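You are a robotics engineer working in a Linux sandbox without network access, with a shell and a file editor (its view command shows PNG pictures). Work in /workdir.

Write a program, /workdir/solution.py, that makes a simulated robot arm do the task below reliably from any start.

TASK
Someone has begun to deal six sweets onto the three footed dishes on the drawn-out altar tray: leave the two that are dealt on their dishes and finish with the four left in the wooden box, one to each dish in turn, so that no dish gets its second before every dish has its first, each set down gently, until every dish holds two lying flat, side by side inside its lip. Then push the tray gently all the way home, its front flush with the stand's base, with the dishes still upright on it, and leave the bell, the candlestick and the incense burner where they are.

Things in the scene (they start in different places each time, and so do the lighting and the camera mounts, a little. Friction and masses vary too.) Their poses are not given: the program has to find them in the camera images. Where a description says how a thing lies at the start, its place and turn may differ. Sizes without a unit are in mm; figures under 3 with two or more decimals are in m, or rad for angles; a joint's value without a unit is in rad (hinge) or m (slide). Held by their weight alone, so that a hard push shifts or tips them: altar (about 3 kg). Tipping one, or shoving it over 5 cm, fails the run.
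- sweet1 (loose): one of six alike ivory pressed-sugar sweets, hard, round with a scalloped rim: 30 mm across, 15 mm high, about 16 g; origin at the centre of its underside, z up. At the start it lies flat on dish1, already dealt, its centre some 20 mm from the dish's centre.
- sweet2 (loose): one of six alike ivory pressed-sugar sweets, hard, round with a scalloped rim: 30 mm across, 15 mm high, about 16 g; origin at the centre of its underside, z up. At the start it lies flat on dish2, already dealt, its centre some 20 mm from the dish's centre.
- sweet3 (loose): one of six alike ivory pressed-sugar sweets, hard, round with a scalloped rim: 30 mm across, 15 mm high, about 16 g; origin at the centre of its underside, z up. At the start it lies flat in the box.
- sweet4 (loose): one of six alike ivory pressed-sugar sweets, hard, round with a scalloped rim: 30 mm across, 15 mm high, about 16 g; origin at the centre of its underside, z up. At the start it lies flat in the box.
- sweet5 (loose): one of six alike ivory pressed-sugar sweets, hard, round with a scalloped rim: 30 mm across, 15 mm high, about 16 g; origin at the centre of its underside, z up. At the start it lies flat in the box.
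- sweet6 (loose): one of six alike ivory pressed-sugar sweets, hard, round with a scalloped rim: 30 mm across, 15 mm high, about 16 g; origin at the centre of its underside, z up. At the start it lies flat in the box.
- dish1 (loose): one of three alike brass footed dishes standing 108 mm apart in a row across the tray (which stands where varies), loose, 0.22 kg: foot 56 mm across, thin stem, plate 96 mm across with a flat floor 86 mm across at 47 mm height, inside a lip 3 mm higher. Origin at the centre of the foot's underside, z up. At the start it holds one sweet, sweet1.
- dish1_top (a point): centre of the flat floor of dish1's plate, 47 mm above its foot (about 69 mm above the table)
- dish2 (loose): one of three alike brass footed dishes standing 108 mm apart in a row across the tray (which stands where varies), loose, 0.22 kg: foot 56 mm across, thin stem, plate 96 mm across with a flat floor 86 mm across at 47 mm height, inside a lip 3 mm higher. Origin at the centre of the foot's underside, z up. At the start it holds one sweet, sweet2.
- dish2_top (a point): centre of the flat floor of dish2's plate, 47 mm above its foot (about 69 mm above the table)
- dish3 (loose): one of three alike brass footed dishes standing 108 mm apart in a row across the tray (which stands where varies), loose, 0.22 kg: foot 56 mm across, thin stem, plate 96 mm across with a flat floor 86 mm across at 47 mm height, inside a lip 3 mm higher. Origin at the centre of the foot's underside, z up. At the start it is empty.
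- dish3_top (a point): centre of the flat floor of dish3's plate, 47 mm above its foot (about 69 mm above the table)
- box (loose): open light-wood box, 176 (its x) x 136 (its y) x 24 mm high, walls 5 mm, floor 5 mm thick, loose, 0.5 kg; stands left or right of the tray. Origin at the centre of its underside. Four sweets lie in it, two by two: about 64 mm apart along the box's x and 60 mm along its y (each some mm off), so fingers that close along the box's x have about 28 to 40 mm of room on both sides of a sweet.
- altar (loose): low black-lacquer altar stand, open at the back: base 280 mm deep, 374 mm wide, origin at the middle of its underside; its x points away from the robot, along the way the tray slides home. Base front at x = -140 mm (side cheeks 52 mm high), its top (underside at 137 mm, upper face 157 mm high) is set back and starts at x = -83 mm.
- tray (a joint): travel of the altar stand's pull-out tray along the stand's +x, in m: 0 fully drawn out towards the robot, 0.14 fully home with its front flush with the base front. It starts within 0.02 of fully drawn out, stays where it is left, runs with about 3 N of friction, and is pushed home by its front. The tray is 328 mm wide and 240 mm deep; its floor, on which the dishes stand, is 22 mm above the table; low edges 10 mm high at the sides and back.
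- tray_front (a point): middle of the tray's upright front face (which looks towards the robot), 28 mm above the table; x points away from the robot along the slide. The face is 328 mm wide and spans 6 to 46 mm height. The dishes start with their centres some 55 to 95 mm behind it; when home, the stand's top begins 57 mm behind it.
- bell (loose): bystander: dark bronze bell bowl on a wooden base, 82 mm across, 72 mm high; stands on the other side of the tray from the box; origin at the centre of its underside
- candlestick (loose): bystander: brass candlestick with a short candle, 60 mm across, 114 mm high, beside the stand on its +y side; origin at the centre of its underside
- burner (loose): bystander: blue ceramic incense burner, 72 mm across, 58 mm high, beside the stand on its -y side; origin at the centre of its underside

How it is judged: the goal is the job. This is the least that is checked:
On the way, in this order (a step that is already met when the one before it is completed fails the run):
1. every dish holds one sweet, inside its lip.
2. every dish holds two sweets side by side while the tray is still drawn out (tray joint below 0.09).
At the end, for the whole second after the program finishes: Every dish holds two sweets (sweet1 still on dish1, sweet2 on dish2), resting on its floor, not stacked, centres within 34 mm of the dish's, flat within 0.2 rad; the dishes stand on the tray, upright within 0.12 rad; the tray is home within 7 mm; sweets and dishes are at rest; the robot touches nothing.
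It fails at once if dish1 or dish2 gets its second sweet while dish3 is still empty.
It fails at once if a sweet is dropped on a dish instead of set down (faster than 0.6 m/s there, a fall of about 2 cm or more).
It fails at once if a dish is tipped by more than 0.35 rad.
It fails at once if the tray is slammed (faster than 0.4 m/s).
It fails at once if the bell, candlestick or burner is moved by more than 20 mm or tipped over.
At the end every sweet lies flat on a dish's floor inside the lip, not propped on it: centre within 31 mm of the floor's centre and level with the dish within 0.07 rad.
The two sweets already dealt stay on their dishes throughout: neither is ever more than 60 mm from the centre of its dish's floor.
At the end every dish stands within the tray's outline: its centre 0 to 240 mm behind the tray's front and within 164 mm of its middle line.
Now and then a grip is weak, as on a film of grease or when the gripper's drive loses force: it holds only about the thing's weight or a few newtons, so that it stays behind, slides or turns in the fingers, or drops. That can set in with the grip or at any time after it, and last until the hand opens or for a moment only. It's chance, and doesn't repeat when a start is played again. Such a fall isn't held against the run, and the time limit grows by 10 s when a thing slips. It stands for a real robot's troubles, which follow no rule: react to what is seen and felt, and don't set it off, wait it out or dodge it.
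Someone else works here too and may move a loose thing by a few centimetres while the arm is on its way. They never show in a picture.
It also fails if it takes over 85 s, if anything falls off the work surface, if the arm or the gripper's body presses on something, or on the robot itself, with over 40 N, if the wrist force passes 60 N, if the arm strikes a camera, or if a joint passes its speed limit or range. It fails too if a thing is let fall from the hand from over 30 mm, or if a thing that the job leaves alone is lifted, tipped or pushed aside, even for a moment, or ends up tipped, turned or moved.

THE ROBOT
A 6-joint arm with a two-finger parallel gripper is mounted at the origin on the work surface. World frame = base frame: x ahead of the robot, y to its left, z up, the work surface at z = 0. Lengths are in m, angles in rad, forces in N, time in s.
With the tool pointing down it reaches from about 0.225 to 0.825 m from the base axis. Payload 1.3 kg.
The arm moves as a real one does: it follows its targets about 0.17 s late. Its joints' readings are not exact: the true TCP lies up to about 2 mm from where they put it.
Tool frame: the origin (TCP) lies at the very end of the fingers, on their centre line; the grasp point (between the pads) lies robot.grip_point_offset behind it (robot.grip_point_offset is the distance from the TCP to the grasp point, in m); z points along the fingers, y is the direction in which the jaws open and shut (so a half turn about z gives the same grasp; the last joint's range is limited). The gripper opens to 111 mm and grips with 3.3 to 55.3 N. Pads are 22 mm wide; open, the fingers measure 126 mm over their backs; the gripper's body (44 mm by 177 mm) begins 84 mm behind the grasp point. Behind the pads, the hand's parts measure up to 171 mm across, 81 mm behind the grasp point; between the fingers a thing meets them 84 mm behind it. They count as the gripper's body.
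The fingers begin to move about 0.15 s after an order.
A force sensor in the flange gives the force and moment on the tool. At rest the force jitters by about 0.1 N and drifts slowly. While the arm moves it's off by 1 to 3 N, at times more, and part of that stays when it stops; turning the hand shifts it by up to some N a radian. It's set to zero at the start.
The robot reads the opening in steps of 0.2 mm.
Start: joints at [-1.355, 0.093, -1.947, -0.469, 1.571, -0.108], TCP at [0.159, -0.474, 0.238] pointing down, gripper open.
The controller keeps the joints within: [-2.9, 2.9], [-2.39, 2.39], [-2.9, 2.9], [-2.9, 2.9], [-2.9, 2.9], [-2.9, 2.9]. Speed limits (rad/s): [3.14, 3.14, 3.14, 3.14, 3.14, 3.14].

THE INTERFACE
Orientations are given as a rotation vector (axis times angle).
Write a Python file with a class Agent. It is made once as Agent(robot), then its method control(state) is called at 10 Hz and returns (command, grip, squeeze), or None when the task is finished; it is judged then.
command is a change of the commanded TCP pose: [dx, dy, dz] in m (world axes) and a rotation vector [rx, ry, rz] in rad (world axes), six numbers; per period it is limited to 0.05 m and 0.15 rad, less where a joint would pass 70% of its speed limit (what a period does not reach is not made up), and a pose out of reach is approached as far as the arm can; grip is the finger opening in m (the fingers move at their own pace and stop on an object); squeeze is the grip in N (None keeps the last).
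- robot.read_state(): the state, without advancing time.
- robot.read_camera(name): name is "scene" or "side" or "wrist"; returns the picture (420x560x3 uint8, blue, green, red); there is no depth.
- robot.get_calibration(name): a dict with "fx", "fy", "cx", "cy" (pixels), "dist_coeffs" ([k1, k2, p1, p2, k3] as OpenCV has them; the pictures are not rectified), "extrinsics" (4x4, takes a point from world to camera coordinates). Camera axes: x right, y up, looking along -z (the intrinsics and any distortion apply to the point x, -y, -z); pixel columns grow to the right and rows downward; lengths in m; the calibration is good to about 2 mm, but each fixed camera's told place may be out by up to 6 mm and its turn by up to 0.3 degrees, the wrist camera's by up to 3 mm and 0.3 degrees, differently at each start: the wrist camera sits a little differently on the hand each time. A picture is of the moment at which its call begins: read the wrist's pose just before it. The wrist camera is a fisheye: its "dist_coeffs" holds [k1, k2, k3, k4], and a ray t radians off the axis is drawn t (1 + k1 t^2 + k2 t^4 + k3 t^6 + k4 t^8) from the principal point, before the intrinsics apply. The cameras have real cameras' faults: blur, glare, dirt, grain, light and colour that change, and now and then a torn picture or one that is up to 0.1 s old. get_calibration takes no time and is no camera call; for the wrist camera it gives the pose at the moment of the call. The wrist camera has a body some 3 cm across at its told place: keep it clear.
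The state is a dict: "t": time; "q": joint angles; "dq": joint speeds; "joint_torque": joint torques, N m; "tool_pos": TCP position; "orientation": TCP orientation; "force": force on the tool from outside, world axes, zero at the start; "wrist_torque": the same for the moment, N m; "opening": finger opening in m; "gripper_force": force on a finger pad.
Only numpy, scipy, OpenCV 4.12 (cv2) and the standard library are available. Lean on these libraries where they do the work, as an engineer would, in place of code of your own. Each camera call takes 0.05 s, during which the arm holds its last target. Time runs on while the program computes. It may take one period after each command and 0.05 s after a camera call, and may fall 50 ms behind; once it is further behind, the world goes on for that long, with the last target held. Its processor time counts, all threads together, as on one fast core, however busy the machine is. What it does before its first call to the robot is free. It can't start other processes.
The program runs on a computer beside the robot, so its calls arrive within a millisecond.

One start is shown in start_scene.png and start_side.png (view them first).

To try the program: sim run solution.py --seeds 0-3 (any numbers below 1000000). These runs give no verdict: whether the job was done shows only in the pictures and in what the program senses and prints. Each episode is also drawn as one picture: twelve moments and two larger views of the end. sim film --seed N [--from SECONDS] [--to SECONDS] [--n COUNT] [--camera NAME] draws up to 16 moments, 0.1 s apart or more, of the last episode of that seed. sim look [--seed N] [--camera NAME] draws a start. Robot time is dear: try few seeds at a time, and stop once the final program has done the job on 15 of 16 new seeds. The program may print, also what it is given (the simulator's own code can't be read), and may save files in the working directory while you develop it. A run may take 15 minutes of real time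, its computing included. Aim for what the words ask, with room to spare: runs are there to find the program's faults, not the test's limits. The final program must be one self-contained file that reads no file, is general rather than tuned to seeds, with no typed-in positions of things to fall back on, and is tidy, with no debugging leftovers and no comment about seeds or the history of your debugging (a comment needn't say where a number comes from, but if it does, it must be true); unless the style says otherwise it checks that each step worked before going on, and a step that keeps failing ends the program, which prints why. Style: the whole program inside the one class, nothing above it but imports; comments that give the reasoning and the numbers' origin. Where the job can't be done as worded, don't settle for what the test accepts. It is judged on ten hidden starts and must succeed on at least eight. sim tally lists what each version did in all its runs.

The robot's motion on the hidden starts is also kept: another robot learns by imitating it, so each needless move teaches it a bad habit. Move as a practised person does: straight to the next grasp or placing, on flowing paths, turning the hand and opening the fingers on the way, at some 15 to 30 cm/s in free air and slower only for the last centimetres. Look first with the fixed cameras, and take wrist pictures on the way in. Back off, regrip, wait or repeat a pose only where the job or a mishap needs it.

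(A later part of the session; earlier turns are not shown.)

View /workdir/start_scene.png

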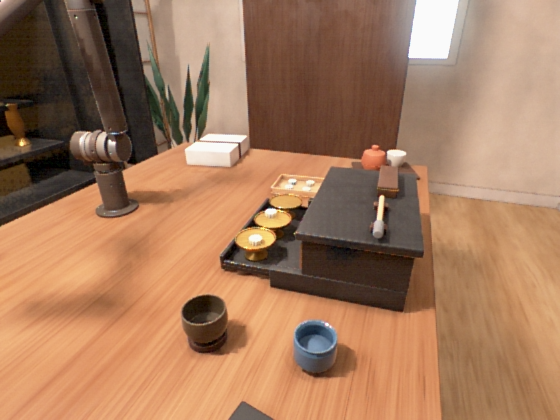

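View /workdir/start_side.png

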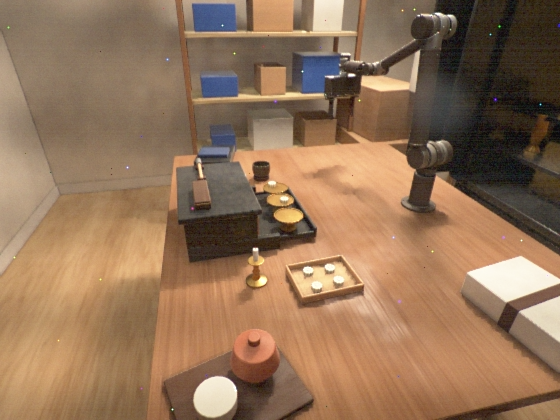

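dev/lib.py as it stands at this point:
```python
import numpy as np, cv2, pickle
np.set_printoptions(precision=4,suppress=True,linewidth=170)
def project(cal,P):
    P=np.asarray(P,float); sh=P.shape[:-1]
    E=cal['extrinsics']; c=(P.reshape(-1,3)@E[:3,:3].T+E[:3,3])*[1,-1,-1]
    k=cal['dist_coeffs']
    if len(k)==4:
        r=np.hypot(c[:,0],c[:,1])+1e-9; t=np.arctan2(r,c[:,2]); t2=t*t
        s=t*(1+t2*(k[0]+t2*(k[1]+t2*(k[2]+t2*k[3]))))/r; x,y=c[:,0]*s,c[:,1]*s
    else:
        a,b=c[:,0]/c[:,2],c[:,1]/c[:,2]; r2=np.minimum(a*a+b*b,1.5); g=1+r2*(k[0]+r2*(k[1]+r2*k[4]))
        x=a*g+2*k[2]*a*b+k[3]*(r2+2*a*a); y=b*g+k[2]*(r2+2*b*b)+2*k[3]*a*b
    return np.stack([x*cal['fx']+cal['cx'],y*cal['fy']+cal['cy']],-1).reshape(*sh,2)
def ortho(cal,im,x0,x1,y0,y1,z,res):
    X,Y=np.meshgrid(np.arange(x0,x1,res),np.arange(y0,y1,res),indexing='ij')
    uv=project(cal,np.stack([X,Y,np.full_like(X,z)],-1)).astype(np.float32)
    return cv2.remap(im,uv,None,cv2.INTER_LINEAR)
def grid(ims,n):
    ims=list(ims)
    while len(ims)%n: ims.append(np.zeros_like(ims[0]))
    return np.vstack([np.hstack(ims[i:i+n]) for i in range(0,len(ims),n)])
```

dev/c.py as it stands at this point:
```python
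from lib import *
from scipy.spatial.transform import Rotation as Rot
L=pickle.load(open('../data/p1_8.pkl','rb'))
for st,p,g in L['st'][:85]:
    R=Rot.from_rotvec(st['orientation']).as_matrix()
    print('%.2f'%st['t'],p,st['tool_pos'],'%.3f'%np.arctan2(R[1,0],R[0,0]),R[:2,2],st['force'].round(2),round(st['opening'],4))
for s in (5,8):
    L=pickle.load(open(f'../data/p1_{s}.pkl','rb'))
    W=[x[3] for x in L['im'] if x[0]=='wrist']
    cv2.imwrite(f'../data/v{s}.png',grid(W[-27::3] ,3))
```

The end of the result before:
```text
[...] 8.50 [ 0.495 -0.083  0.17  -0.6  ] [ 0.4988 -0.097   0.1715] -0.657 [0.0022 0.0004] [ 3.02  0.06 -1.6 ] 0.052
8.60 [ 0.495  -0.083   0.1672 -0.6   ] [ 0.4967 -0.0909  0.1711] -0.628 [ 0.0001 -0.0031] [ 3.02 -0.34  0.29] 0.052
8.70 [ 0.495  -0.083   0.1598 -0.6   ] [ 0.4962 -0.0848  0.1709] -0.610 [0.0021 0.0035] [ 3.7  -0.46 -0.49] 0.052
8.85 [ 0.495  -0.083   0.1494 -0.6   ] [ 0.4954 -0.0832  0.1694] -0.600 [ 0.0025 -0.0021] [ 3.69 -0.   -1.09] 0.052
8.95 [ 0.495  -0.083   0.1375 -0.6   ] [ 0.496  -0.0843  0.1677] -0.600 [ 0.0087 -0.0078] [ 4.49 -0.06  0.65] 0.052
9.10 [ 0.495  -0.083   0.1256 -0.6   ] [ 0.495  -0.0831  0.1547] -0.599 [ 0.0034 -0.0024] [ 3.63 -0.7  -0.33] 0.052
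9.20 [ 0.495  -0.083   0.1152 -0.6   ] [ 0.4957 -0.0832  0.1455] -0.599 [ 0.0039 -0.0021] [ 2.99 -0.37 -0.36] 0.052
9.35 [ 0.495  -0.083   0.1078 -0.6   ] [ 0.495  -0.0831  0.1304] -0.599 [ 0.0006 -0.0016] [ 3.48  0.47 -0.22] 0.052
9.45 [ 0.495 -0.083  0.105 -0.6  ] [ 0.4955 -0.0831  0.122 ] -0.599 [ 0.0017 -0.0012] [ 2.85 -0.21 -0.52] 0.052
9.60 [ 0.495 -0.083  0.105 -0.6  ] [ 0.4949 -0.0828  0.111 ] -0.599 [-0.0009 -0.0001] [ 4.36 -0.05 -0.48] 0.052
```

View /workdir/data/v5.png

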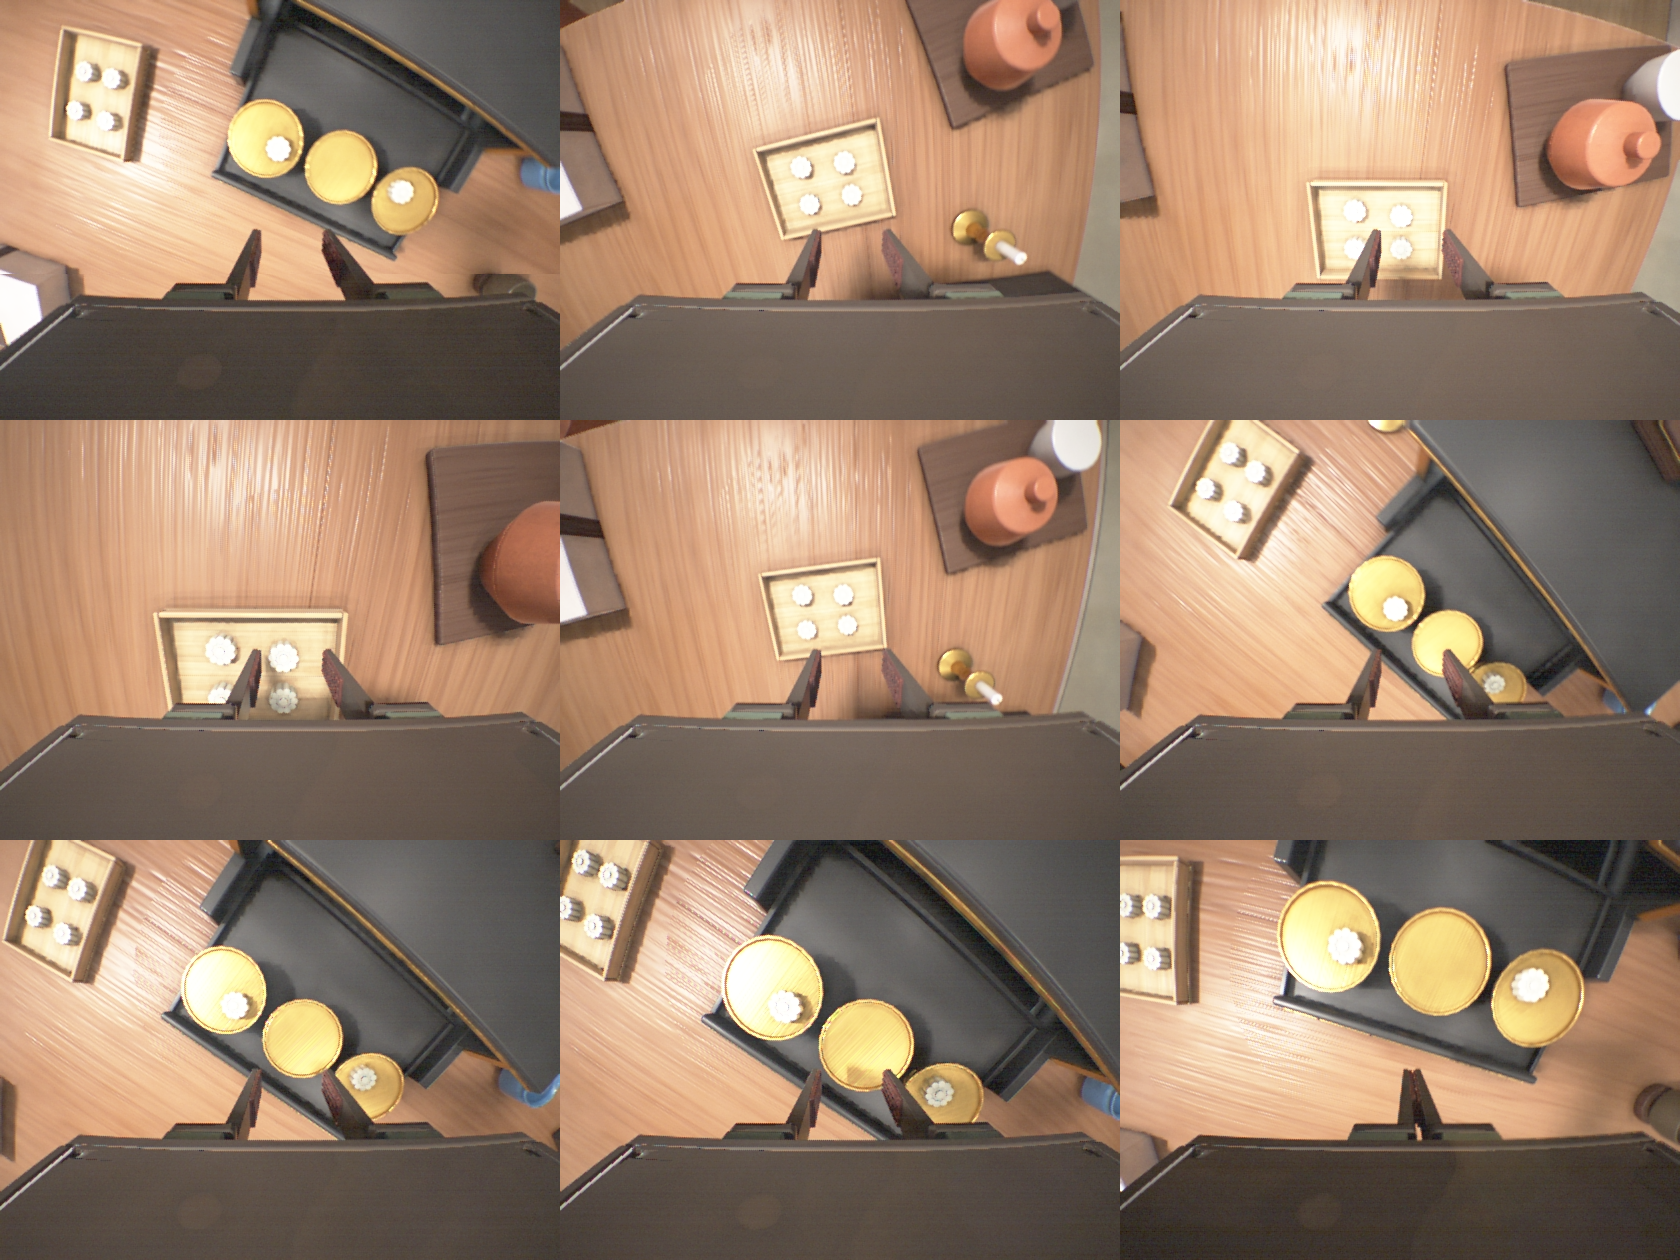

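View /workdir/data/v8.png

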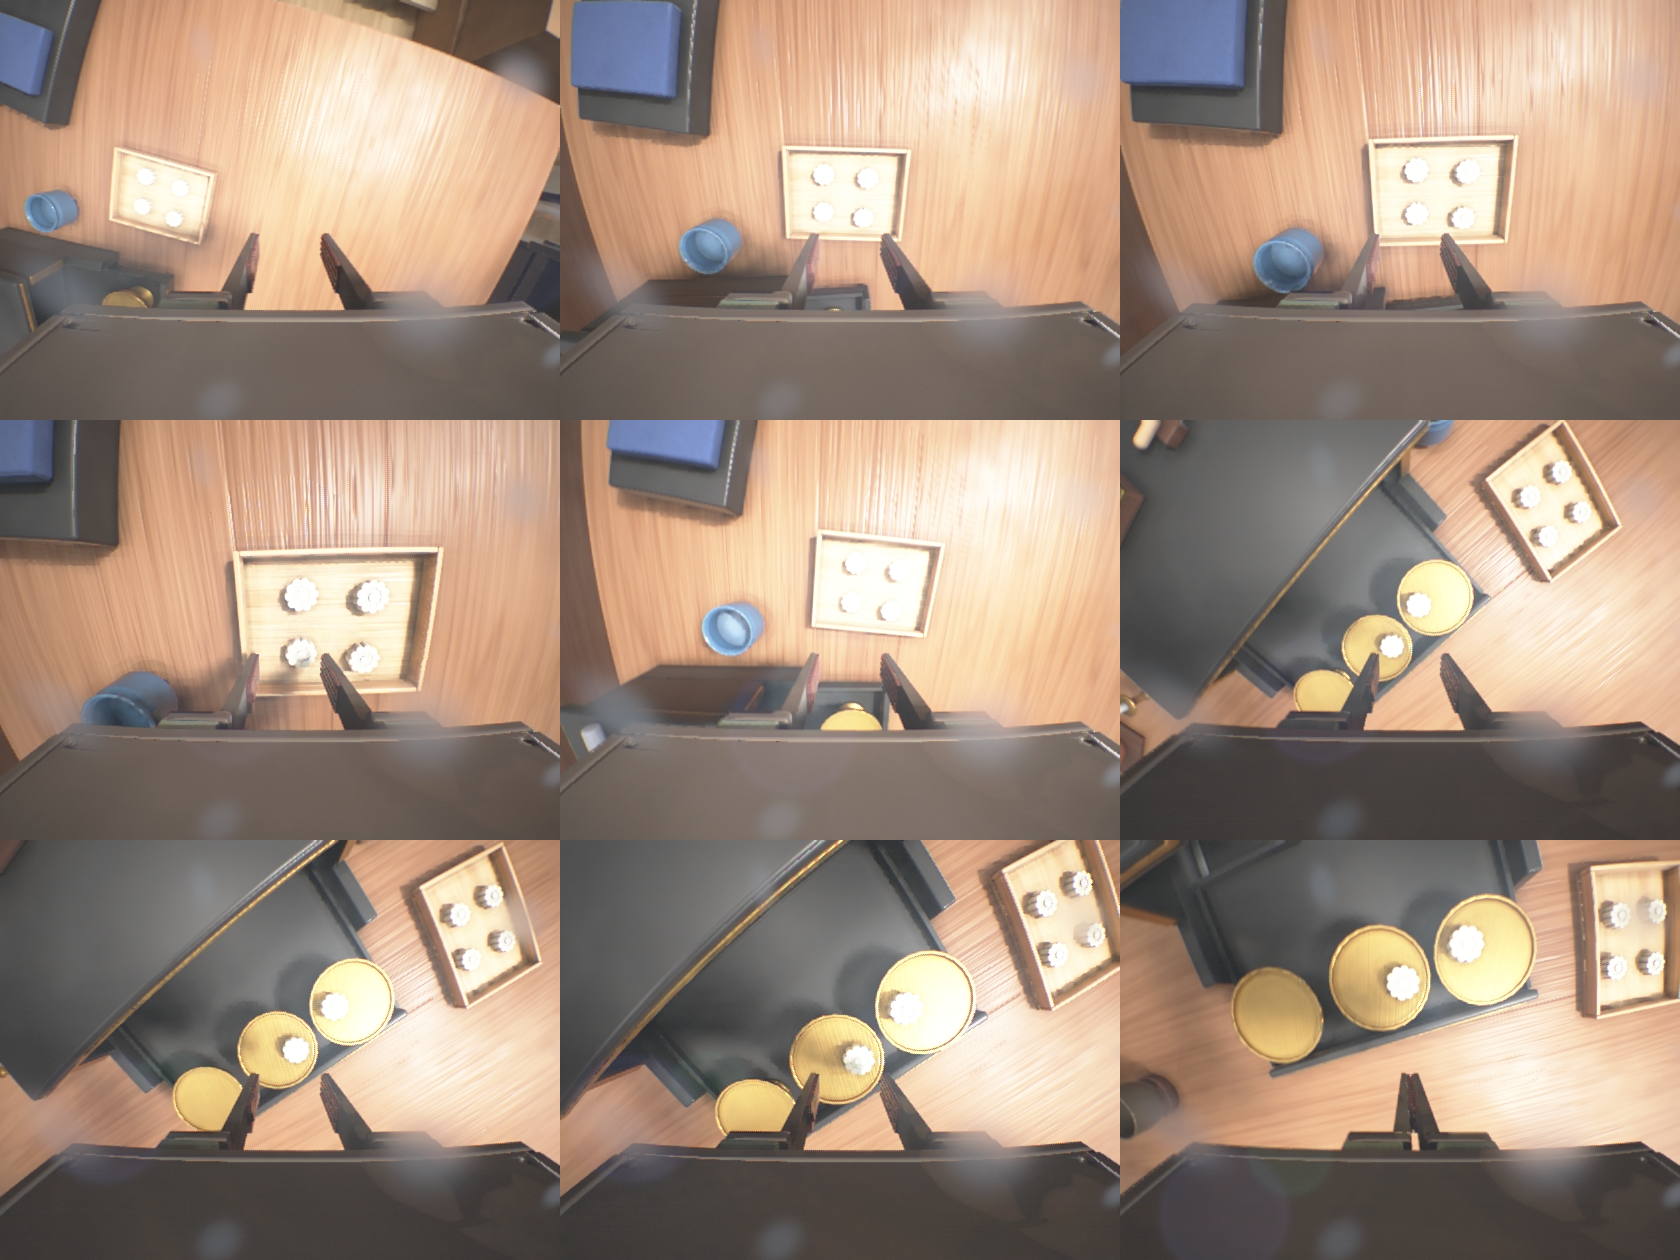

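```bash
cd /workdir/dev; cat > c.py <<'E'
from lib import *
o=[]
for s,b,d in ((5,(.512,.451),(.545,.07)),(8,(.5,-.404),(.515,-.083))):
    L=pickle.load(open(f'../data/p1_{s}.pkl','rb'))
    W=[x for x in L['im'] if x[0]=='wrist']
    for x in W[-30:-12:3]:
        o.append(ortho(x[2],x[3],b[0]-.1,b[0]+.0999,b[1]-.1,b[1]+.0999,0.0125,0.2/300))
    for x in W[-14::2][:6]:
        yy=d[1]+0.1
        o.append(ortho(x[2],x[3],d[0]-.1,d[0]+.0999,yy-.15,yy+.0499,0.076,0.2/300))
cv2.imwrite('../data/v.png',grid(o,6))
E
python3 c.py
```

View /workdir/data/v.png

View /workdir/pics/film_23_5.png

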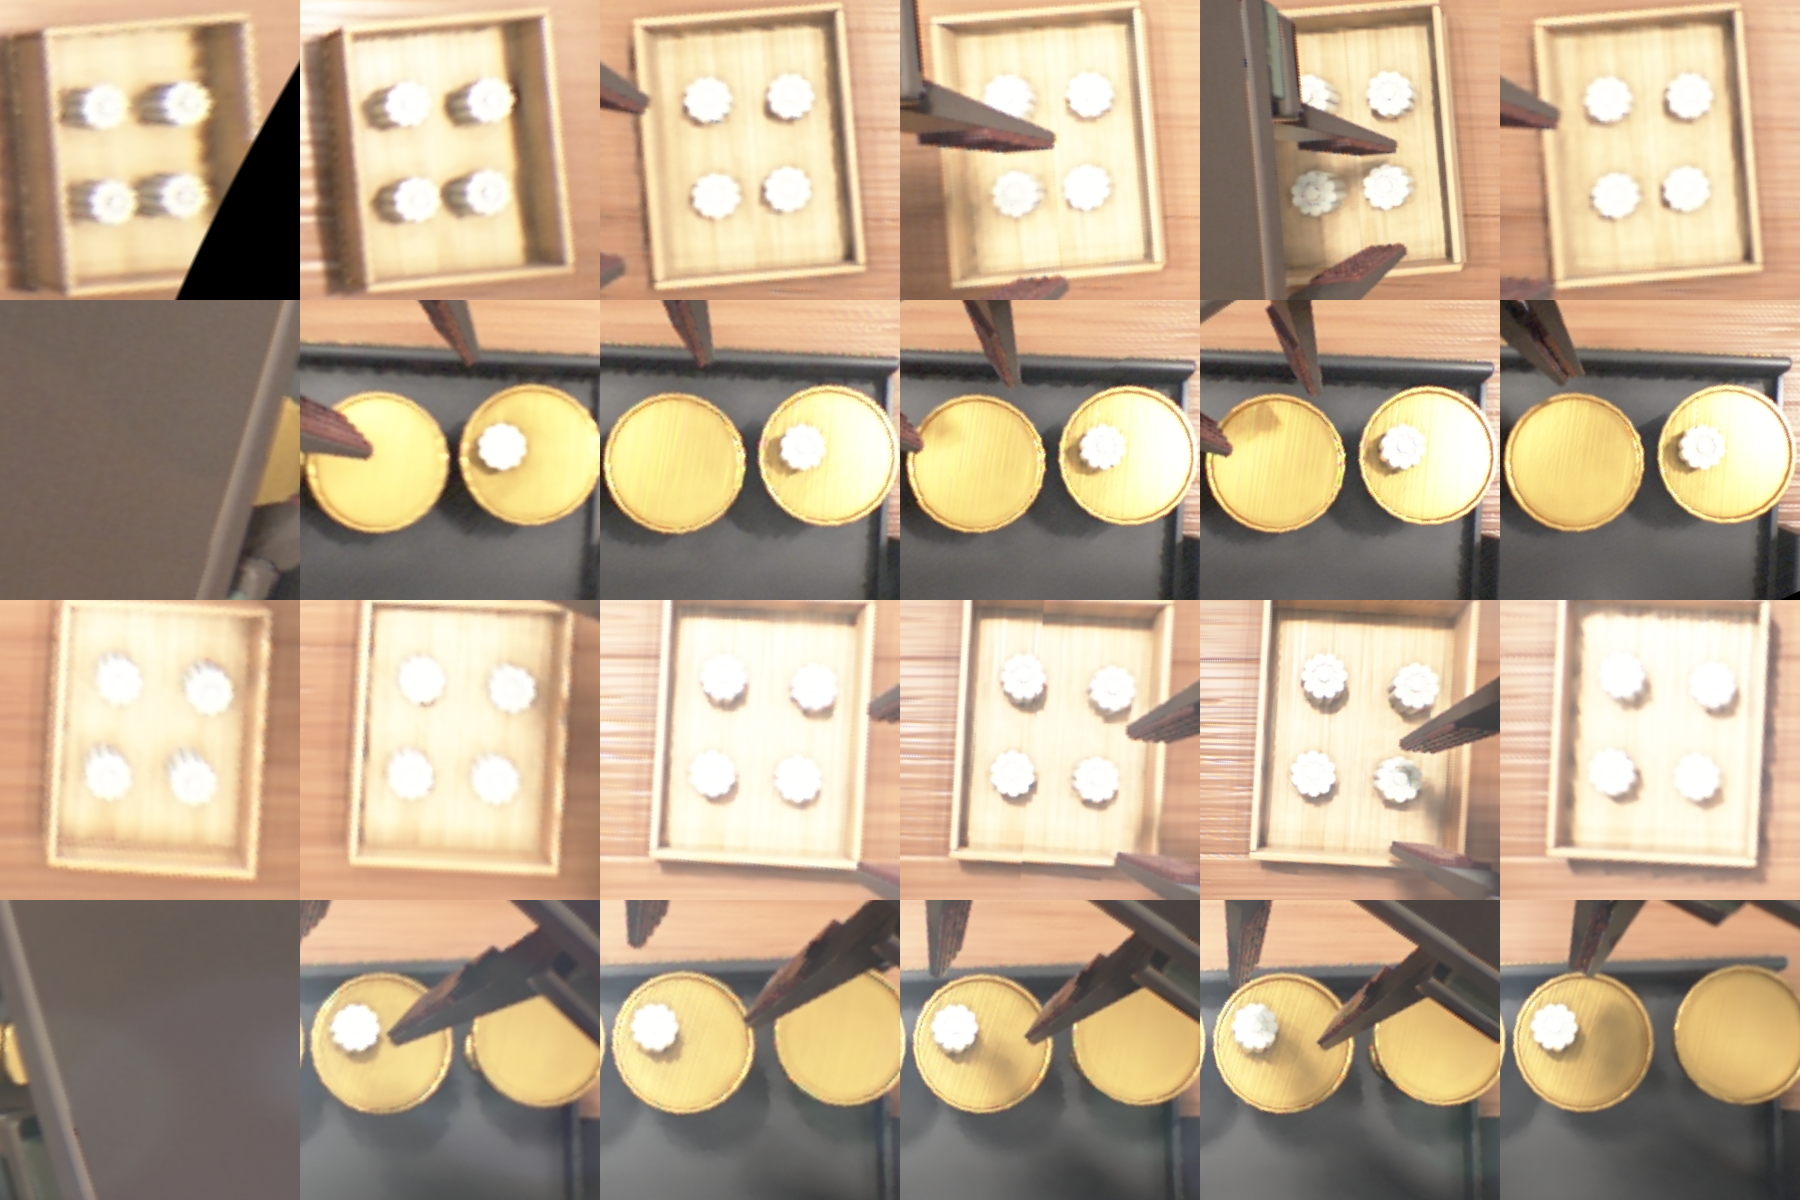

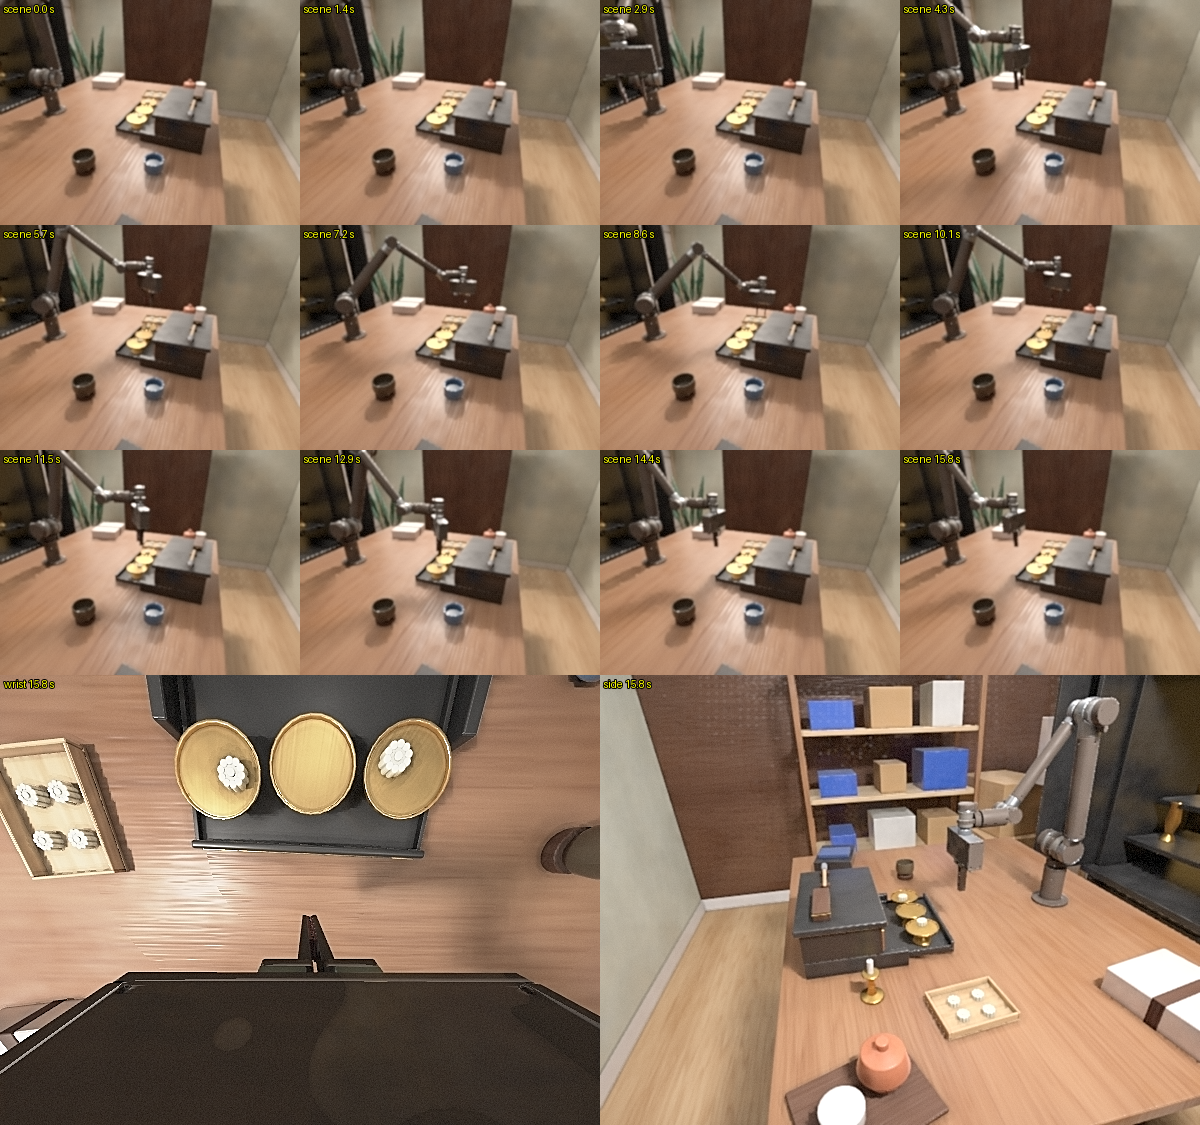

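```bash
cd /workdir/dev; cat > c.py <<'E'
from lib import *
o=[]
L=pickle.load(open(f'../data/p1_5.pkl','rb'))
W=[x for x in L['im'] if x[0]=='wrist']; F=[x for x in L['im'] if x[0]!='wrist']
def g(im):
    im=(255*(im/255.)**.6).astype(np.uint8)
    for x in range(0,500,50): im[x,::3]=(0,255,0)
    for y in range(0,600,50): im[::3,y]=(0,255,0)
    return im
for x,z in ((F[0],.157),(F[1],.157),(W[-13],.157),(W[-1],.046),(W[-13],.046),(W[-10],.052),(F[0],.046),(F[1],.046),(F[1],.0)):
    o.append(g(ortho(x[2],x[3],.42,.9199,-.23,.3699,z,.001)))
cv2.imwrite('../data/v.png',grid(o,3))
E
python3 c.py
```

View /workdir/data/v.png

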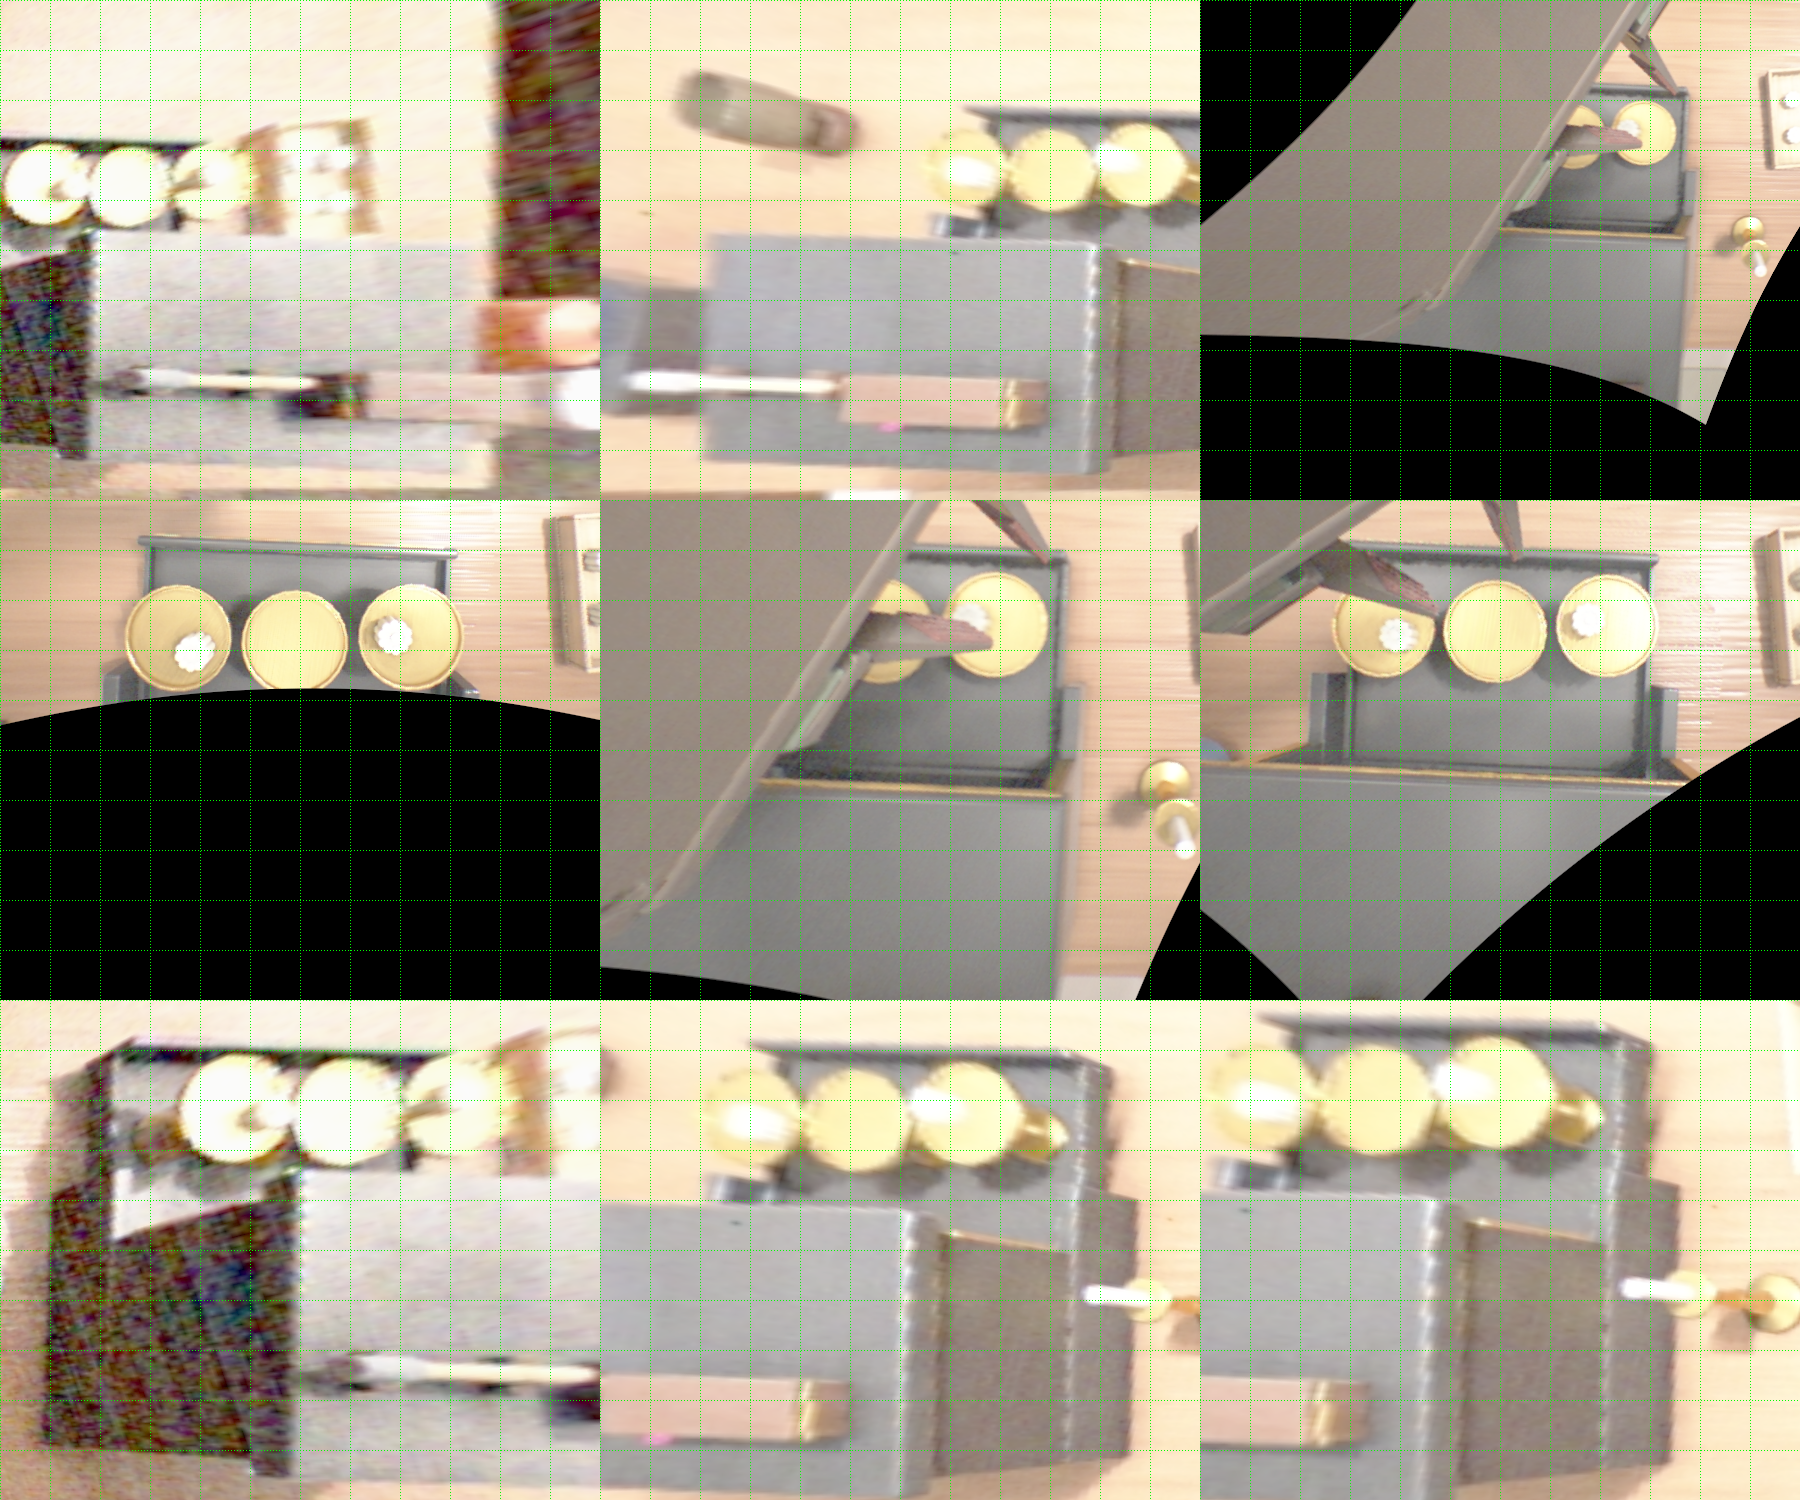

